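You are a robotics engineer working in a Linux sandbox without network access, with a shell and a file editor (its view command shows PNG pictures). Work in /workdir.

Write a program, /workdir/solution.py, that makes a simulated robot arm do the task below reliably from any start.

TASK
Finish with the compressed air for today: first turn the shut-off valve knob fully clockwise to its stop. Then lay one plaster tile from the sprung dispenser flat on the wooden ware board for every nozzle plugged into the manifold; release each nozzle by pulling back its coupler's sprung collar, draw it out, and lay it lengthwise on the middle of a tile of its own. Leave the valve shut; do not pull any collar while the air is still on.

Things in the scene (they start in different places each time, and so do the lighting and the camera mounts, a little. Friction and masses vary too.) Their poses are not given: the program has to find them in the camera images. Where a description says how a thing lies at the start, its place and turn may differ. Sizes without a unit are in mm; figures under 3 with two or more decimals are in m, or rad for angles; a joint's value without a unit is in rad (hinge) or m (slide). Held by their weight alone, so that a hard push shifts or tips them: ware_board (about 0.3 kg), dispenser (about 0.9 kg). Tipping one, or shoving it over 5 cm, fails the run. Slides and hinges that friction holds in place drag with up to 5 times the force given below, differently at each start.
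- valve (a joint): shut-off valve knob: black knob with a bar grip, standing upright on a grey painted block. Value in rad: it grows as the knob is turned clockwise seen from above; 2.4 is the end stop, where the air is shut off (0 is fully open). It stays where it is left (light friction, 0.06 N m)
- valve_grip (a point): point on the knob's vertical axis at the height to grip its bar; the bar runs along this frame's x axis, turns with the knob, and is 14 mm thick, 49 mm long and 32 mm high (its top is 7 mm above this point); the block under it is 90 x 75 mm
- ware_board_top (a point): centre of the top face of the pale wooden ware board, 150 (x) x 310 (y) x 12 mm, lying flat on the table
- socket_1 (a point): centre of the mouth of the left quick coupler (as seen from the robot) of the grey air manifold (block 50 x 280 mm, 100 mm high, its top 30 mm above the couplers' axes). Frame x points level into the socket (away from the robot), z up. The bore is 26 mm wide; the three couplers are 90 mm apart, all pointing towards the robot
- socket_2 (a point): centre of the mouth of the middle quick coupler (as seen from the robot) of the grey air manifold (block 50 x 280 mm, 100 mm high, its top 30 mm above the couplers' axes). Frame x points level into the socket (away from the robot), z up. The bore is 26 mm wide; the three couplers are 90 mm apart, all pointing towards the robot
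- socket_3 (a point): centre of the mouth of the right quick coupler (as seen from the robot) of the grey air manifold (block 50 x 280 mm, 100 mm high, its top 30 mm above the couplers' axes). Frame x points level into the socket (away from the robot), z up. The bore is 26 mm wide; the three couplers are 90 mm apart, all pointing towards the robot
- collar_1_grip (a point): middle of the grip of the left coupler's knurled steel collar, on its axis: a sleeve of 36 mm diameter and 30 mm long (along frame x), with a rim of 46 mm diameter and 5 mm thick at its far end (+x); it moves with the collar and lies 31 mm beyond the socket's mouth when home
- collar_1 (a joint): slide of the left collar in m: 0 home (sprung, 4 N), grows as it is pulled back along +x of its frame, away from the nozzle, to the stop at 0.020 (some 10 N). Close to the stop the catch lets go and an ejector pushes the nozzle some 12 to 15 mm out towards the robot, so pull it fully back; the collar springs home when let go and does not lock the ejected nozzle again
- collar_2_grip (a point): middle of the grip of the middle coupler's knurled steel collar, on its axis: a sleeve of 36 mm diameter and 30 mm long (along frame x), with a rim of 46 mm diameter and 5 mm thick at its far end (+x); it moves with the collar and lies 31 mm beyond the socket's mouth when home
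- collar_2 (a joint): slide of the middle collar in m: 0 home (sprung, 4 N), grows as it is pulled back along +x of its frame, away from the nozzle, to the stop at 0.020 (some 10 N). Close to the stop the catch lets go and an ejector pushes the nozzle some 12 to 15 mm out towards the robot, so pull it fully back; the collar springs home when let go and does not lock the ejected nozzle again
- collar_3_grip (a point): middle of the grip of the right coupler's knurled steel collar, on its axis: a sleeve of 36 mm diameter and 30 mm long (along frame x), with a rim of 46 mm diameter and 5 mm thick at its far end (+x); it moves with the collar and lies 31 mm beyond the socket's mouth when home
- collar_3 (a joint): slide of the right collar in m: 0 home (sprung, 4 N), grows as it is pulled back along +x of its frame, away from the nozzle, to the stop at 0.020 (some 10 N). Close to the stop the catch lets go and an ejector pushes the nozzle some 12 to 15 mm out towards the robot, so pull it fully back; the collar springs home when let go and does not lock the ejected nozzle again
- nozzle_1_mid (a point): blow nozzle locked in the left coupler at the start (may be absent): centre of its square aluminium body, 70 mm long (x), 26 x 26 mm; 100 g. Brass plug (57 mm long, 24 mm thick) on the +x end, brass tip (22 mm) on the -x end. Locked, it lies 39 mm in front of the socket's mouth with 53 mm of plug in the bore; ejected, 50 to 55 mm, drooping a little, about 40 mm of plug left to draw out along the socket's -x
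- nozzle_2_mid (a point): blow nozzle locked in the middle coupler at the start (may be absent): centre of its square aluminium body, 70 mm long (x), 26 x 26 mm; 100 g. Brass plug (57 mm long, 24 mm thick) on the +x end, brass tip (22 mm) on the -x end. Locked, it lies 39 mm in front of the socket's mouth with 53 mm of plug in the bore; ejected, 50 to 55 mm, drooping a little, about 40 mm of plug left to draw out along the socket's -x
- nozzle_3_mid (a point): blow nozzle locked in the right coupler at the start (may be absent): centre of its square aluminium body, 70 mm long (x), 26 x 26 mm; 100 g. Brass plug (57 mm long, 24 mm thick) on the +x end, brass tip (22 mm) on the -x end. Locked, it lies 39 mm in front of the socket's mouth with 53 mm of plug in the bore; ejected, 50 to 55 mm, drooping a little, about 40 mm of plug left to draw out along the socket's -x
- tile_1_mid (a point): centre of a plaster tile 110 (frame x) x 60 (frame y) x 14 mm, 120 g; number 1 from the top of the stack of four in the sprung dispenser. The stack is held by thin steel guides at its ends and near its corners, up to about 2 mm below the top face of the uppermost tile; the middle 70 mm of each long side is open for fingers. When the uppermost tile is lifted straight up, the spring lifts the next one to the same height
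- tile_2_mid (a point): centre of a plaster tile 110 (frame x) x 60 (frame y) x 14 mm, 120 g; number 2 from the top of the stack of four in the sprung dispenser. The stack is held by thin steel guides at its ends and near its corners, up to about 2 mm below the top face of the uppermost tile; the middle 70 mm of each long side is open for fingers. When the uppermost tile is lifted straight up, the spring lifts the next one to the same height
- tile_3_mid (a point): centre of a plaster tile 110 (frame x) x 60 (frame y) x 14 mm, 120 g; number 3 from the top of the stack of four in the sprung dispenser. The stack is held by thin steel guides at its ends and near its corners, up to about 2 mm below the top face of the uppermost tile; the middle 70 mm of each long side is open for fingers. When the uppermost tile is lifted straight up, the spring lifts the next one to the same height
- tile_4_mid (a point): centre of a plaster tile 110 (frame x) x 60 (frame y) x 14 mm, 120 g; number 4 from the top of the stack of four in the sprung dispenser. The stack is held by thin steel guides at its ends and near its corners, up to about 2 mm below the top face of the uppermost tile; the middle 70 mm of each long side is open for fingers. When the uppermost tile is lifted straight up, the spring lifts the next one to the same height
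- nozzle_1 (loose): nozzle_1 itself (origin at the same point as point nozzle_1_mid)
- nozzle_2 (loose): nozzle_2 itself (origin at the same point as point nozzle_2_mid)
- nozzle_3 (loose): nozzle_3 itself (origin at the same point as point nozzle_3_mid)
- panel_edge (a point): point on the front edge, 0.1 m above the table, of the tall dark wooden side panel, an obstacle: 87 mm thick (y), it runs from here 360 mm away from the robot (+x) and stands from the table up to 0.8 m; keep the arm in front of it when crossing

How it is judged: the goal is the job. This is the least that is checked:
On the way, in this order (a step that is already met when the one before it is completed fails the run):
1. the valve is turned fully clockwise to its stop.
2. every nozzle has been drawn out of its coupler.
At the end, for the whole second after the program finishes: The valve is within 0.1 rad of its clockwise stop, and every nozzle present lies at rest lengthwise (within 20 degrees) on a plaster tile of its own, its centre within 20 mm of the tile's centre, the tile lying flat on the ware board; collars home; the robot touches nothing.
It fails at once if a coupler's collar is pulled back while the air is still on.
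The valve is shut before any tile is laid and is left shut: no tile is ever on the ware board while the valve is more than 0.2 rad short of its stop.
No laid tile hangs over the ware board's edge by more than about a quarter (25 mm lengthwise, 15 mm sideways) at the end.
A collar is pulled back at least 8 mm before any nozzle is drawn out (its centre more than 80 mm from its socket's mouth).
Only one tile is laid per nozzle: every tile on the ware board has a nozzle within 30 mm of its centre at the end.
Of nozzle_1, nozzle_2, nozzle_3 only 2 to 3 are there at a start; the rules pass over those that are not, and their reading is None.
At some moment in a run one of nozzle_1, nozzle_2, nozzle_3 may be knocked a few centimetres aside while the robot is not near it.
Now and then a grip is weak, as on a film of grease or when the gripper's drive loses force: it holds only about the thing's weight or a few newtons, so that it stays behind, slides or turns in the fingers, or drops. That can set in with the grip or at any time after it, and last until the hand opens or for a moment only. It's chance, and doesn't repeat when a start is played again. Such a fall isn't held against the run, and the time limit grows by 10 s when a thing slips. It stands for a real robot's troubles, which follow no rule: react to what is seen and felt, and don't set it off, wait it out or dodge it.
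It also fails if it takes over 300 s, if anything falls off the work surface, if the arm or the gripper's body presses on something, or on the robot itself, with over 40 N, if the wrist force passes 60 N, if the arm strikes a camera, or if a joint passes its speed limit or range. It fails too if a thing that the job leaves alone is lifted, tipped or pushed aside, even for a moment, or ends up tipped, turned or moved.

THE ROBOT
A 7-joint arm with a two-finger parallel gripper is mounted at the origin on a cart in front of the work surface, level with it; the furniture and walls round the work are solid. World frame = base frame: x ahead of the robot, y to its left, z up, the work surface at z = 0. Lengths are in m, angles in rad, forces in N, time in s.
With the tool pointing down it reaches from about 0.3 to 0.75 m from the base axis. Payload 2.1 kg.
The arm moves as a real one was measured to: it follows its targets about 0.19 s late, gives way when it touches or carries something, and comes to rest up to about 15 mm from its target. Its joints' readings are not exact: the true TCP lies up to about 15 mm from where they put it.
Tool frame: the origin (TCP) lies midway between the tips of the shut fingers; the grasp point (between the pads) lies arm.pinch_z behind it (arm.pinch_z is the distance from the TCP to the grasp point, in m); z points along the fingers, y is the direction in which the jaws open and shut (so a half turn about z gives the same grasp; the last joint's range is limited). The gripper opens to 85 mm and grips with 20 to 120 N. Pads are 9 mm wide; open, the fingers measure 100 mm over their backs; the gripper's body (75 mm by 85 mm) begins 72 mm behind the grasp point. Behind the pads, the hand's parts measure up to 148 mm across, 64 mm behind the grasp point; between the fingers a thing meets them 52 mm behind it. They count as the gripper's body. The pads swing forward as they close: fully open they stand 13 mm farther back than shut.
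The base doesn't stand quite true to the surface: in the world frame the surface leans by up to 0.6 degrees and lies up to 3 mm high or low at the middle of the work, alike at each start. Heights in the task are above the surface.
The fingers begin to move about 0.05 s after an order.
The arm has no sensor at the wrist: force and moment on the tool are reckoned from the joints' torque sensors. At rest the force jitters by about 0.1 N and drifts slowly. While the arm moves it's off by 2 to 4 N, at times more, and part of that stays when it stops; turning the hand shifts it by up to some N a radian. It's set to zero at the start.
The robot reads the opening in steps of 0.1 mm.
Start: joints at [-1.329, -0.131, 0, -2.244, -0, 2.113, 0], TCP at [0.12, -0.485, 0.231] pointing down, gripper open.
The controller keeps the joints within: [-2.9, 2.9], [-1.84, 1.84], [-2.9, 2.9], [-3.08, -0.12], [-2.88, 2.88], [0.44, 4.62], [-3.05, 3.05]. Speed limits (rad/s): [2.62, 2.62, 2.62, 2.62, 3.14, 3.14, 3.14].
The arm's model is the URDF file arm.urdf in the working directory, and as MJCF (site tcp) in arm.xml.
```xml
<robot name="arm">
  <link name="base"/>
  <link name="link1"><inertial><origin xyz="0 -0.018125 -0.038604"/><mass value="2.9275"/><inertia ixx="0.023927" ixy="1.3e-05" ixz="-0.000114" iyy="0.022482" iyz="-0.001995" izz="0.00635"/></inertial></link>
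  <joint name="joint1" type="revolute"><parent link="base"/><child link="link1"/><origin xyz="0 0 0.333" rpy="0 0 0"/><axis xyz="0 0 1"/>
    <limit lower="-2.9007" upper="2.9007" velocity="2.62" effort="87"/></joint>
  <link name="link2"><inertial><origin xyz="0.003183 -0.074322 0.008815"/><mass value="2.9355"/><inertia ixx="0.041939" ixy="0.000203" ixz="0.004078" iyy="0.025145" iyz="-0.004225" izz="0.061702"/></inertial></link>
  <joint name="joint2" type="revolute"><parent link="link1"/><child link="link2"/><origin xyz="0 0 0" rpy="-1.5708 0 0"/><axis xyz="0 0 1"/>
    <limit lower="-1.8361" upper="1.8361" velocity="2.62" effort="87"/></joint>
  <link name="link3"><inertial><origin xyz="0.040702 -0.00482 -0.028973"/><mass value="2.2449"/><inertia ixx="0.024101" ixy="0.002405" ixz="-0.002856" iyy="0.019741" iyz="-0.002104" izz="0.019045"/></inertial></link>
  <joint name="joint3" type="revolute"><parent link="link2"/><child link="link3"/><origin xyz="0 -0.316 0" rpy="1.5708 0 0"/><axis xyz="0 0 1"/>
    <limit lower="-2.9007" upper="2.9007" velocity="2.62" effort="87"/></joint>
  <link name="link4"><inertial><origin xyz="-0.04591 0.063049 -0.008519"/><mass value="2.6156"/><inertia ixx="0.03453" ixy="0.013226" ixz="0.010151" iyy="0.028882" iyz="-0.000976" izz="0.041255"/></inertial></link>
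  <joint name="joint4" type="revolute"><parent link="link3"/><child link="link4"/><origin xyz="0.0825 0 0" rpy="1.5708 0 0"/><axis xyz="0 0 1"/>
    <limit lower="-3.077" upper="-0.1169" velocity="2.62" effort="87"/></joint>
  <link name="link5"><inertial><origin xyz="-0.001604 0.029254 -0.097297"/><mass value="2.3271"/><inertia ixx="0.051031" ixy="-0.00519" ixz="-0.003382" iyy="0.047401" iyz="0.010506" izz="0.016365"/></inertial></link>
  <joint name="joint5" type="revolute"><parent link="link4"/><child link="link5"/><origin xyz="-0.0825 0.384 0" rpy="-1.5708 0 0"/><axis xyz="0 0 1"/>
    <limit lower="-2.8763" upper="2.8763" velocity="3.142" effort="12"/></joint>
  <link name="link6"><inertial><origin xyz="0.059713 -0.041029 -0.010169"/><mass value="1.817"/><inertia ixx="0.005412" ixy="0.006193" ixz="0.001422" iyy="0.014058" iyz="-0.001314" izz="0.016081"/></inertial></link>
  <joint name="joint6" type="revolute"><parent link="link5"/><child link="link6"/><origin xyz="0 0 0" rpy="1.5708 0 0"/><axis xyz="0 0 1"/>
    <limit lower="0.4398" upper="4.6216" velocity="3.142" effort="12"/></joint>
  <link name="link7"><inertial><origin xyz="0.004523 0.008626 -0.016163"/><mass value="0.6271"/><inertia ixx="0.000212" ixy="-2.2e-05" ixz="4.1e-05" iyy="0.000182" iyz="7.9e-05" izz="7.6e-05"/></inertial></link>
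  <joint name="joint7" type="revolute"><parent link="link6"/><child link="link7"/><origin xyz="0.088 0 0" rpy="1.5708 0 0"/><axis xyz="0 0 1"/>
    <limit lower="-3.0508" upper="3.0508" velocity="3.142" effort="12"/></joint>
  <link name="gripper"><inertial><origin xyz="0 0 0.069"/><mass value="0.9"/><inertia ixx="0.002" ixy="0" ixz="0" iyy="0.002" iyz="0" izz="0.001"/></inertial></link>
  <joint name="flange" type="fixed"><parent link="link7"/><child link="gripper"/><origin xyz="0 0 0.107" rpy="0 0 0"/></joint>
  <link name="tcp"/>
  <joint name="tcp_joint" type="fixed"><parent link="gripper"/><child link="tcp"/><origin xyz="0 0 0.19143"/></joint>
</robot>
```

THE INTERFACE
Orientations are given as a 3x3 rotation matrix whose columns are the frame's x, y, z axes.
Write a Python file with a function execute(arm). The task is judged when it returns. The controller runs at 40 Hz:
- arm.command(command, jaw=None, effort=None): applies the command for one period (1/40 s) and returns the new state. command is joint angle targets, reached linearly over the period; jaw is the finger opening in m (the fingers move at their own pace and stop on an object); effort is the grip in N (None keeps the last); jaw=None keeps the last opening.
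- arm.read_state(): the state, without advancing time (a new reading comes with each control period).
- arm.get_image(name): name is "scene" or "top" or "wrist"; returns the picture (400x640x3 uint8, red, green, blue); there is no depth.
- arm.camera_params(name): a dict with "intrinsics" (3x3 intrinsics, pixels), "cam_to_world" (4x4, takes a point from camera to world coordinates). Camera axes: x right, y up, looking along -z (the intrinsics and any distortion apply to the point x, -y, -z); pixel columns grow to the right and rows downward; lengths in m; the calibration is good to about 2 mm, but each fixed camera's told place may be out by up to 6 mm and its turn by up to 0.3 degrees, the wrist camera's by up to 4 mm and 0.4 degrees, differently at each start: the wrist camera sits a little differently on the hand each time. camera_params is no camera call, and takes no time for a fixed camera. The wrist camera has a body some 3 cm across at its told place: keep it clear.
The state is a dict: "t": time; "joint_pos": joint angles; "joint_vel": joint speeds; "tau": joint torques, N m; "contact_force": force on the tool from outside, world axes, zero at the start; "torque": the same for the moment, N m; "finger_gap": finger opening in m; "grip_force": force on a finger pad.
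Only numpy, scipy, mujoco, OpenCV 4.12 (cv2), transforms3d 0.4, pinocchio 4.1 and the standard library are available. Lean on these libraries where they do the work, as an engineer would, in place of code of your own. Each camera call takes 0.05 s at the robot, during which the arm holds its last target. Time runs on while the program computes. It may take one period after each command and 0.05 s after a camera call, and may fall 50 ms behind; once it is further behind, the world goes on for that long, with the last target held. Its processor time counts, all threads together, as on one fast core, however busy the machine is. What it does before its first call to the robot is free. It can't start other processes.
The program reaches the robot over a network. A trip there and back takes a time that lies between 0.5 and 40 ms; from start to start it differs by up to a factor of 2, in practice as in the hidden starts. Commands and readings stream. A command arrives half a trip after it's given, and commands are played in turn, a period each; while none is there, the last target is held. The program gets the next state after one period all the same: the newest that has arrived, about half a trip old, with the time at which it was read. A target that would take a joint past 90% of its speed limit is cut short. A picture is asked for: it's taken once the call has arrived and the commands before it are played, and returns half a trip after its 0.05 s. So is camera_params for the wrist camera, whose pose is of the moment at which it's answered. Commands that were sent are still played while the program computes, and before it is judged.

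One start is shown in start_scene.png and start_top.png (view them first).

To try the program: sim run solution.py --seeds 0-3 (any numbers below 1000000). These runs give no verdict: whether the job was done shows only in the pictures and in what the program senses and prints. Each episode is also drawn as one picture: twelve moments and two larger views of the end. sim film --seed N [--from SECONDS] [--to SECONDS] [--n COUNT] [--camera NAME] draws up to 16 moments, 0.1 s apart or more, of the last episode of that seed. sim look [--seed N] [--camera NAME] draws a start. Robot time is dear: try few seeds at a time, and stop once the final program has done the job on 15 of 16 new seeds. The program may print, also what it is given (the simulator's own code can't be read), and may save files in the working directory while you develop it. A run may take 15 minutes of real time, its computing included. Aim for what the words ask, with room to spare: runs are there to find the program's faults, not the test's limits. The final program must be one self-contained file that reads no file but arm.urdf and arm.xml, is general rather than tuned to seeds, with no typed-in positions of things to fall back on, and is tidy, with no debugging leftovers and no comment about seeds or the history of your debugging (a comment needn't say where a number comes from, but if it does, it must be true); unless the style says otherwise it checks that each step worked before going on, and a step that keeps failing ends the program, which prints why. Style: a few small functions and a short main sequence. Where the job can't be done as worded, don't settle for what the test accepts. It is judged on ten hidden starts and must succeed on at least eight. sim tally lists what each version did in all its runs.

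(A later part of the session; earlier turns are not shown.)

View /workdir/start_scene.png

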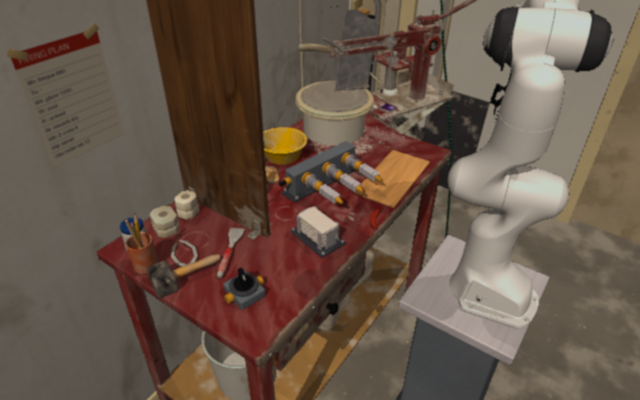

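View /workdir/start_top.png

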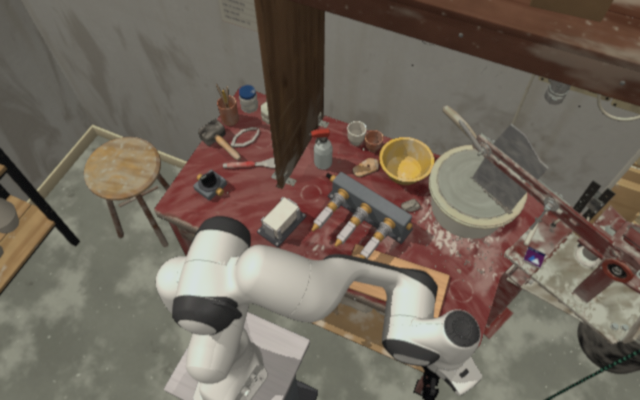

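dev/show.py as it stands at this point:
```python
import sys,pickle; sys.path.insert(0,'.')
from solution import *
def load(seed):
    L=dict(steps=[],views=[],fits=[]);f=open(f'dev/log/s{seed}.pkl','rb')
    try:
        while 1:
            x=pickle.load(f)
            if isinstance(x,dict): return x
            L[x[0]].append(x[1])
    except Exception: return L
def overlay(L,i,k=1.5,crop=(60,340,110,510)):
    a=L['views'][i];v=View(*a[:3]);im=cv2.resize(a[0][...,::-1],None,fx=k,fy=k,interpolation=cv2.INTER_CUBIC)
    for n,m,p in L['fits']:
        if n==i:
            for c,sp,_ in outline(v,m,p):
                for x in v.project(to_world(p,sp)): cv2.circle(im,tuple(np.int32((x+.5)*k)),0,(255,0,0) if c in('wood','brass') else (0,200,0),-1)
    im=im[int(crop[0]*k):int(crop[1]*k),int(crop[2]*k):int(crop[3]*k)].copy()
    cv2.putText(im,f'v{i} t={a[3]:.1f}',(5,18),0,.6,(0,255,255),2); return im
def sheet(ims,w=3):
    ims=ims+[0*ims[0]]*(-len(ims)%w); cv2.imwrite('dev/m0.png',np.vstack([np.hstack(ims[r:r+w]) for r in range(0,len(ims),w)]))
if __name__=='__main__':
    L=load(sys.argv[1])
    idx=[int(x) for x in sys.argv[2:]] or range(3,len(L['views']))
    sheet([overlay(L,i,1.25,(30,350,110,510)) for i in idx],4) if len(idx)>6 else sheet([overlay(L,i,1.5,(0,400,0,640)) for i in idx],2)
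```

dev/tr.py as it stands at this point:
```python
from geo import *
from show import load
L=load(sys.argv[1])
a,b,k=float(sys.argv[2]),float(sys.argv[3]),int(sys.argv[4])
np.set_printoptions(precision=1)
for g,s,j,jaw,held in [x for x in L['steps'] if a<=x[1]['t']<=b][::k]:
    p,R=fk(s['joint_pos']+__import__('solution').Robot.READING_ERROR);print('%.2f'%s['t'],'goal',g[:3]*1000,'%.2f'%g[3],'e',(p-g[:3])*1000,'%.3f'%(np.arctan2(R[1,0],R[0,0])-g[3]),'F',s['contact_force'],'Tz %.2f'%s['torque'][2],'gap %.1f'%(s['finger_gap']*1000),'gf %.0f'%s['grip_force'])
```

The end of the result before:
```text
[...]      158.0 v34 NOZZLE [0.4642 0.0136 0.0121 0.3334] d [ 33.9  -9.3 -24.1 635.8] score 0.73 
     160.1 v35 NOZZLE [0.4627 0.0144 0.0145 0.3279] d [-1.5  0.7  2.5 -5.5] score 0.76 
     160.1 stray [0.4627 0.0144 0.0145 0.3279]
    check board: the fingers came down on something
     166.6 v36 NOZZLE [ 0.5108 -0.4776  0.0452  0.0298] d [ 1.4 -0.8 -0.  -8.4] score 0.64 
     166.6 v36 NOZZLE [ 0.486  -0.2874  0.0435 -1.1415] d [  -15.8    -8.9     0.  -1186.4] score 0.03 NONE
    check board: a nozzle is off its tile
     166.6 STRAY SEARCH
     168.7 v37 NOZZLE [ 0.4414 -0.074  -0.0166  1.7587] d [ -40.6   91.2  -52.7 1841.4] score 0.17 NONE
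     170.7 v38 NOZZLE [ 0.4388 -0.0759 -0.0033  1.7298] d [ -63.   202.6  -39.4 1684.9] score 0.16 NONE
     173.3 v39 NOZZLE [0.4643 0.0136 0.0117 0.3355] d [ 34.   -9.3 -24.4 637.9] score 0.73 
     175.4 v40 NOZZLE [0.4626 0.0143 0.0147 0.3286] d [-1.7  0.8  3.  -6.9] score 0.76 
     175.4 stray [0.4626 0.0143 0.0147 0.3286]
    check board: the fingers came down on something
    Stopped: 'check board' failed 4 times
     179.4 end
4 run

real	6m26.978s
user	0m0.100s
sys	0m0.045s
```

```bash
cd /workdir; python - <<'E'
import sys; sys.path.insert(0,'dev')
from show import *
L={s:load(s) for s in (1,2,7,16)}
c=(20,360,80,560)
sheet([overlay(L[s],i,1.3,c) for s,i in ((1,8),(1,15),(1,22),(7,10),(7,11),(7,24),(7,25),(7,26),(2,12),(16,22),(16,24),(16,25))])
E
python dev/tr.py 16 130 132.6 6; grep halt dev/last.txt | tail -6
```

View /workdir/dev/m0.png

```text
130.00 goal [472.1  17.6 100. ] 0.33 e [ 0.6  0.1 18.4] 0.000 F [0.4 1.2 0.7] Tz 0.01 gap 42.1 gf 0
130.15 goal [472.1  17.6  84.1] 0.33 e [ 0.4  0.1 22.3] 0.000 F [1.2 2.  0.8] Tz 0.06 gap 42.1 gf 0
130.30 goal [472.1  17.6  67.3] 0.33 e [ 0.   0.  24.1] -0.000 F [0.9 1.6 0.6] Tz 0.04 gap 42.1 gf 0
130.45 goal [472.1  17.6  51.3] 0.33 e [-2.6 -0.1 23.3] -0.002 F [-0.  1.  0.] Tz 0.12 gap 42.1 gf 0
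130.60 goal [472.1  17.6  37.5] 0.33 e [-5.6 -0.2 21.3] -0.002 F [-4.   2.6  1.3] Tz -0.18 gap 42.1 gf 2
130.75 goal [472.1  17.6  27.2] 0.33 e [-7.4 -0.3 17.1] -0.001 F [-4.7  1.9  3.1] Tz -0.20 gap 42.1 gf 3
130.90 goal [472.1  17.6  20.9] 0.33 e [-7.8 -0.3 10. ] -0.001 F [-5.5  1.1  2.1] Tz -0.23 gap 42.1 gf 3
131.05 goal [469.8  17.   20.8] 0.33 e [-5.3 -1.9  3.1] -0.004 F [-6.4 -0.3  6.8] Tz -0.19 gap 42.1 gf 3
131.20 goal [465.3  14.8  22.6] 0.32 e [-0.7 -0.5  0.2] -0.001 F [-3.2 -0.4  7.1] Tz 0.02 gap 42.1 gf 2
131.35 goal [464.6  14.3  22.8] 0.32 e [ 0.4 -0.9 -0.9] -0.002 F [1.4 1.9 0.5] Tz 0.09 gap 42.1 gf 0
131.50 goal [464.6  14.3  22.8] 0.32 e [ 0.4 -0.8 -1. ] -0.002 F [ 1.6  1.4 -0.2] Tz 0.15 gap 42.1 gf 0
131.65 goal [464.6  14.3  22.8] 0.32 e [ 0.6 -0.5 -0.6] -0.001 F [ 1.1  0.9 -0.1] Tz 0.10 gap 42.1 gf 0
131.80 goal [464.6  14.3  22.8] 0.32 e [ 0.2 -0.  -0.5] -0.000 F [1.3 1.6 0.1] Tz 0.09 gap 51.7 gf 0
131.95 goal [464.6  14.3  22.8] 0.32 e [ 0.3  0.5 -0.2] 0.001 F [1.6 2.1 0.2] Tz 0.09 gap 60.1 gf 0
132.10 goal [464.6  14.3  23.9] 0.32 e [ 0.4  0.7 -1.2] 0.001 F [1.5 1.9 0.1] Tz 0.09 gap 60.1 gf 0
132.25 goal [464.6  14.3  31.8] 0.32 e [ 0.6  0.4 -8.7] 0.000 F [0.8 2.3 0.4] Tz -0.01 gap 60.1 gf 0
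132.40 goal [464.6  14.3  48.9] 0.32 e [  0.6   0.2 -22.6] -0.000 F [ 0.8  1.8 -0.4] Tz 0.01 gap 60.1 gf 0
132.55 goal [464.6  14.3  72.5] 0.32 e [ -0.1   0.2 -35.6] -0.000 F [ 0.7  0.9 -1.2] Tz 0.06 gap 60.1 gf 0
      60.1   halt [ 0.5005 -0.2784  0.016   0.0427]
     110.3   halt [ 0.482  -0.1653  0.1325 -0.0826]
     131.2   halt [0.4646 0.0143 0.0228 0.3206]
     146.8   halt [0.4663 0.0172 0.0571 0.3271]
     162.2   halt [0.4663 0.0172 0.0572 0.3269]
     177.5   halt [0.4663 0.0172 0.0571 0.3276]
```

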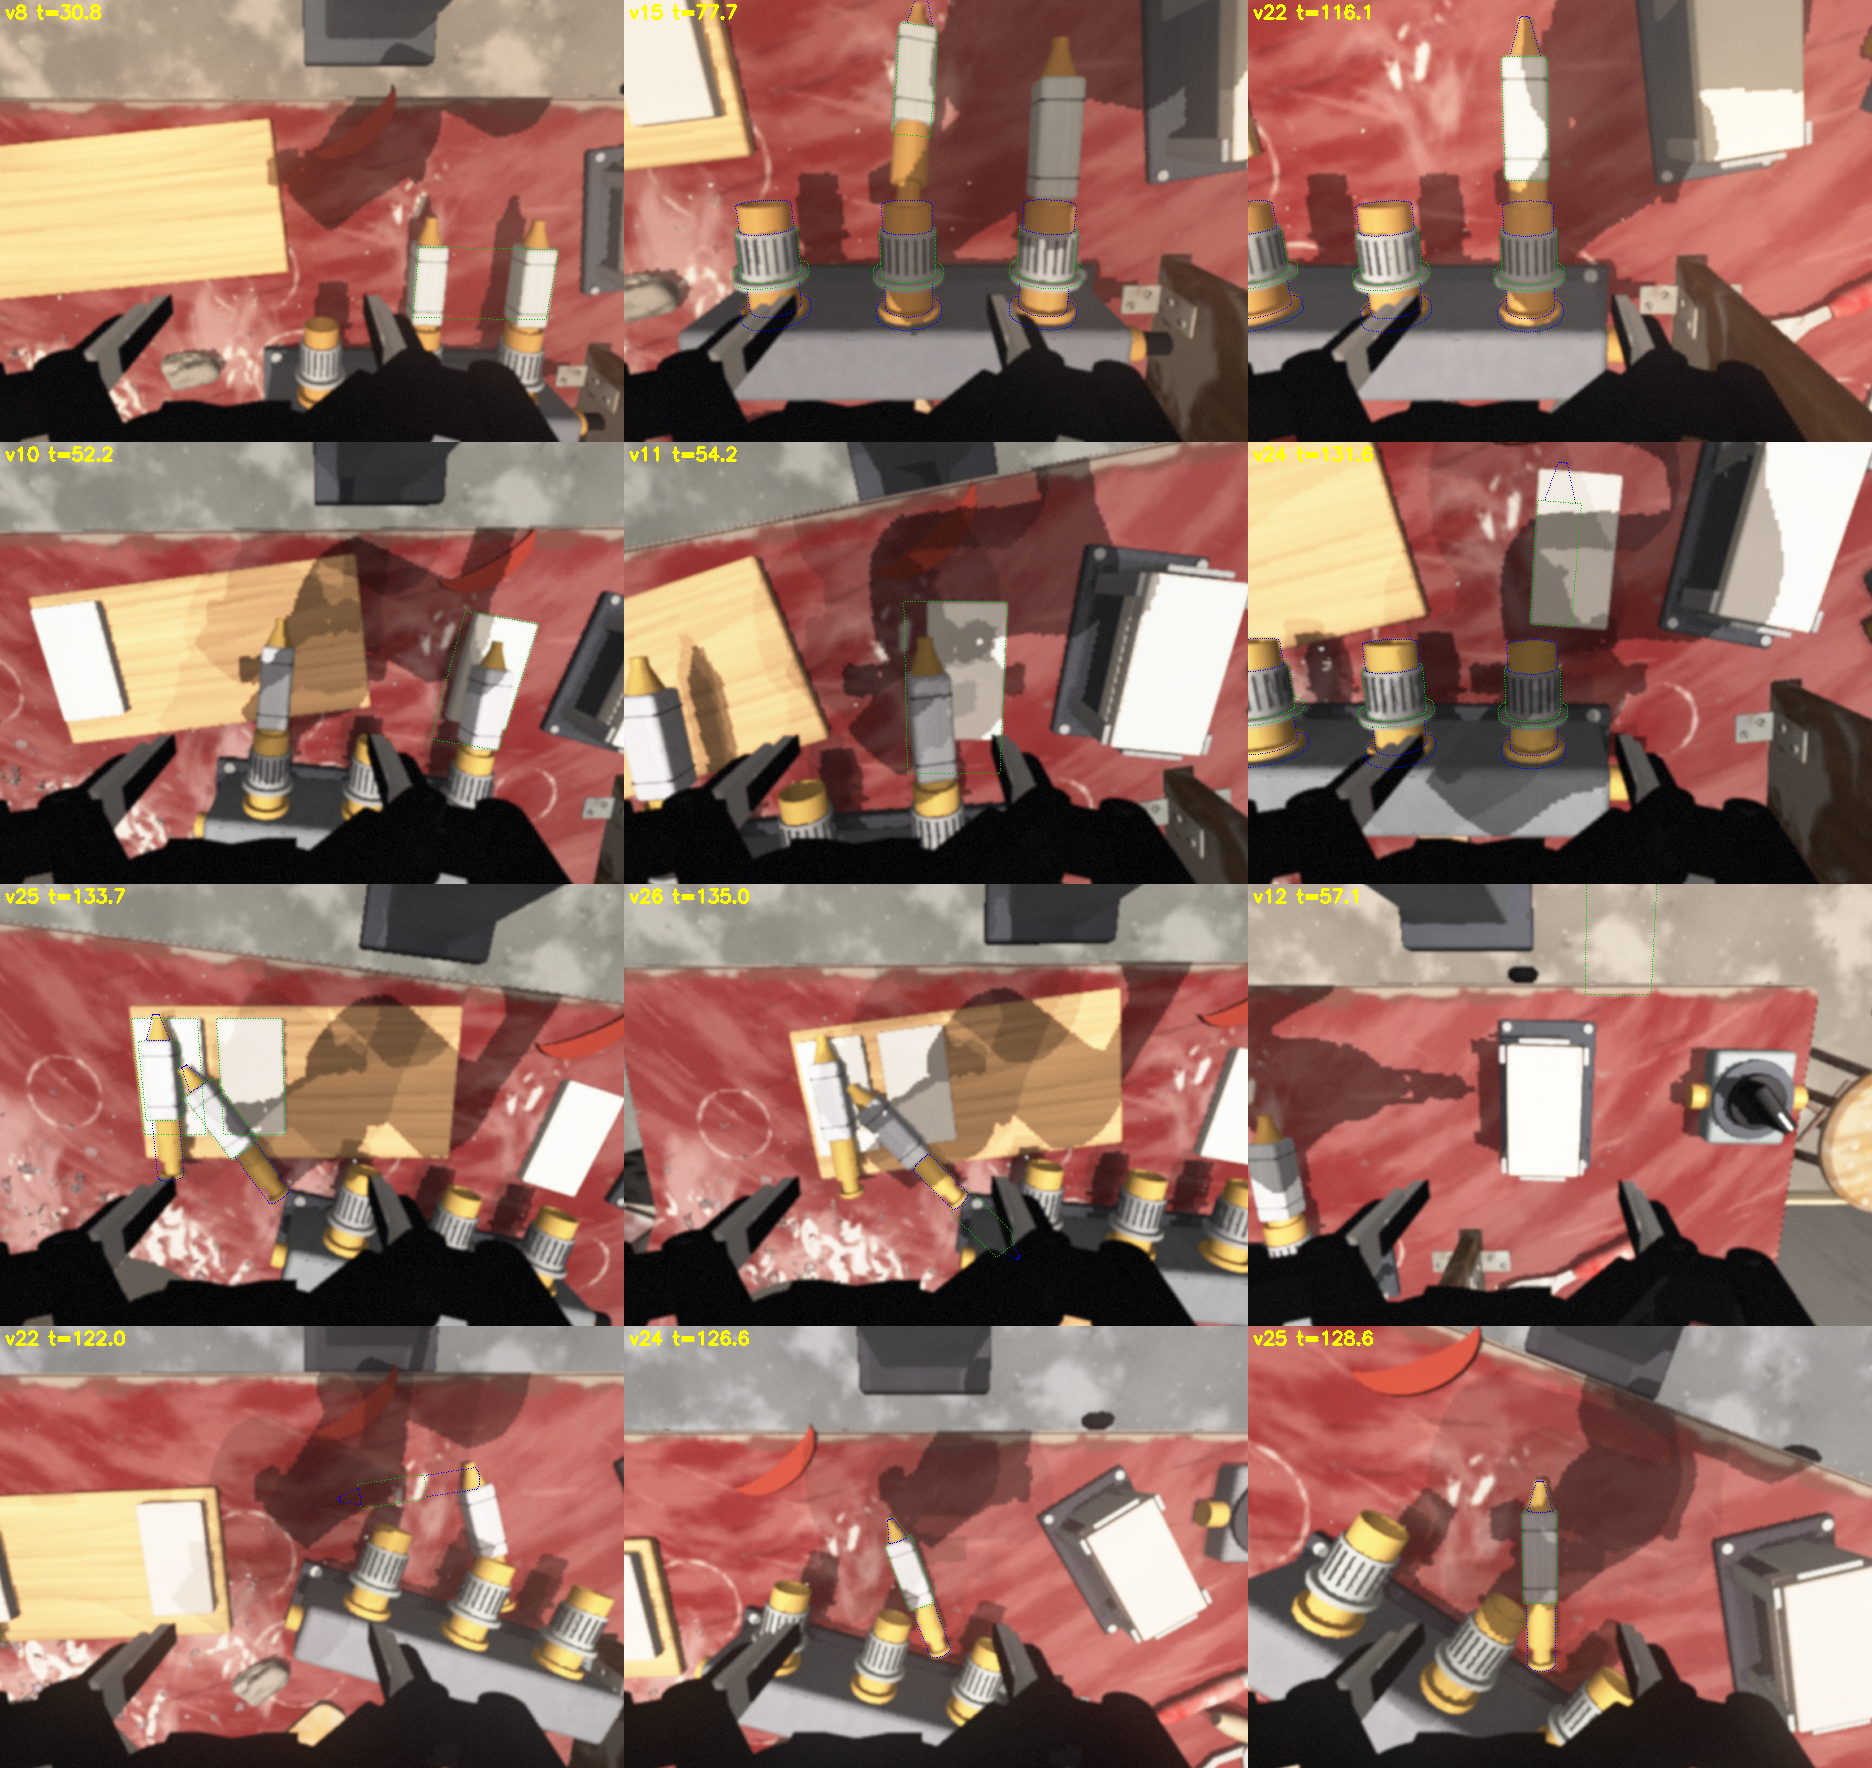

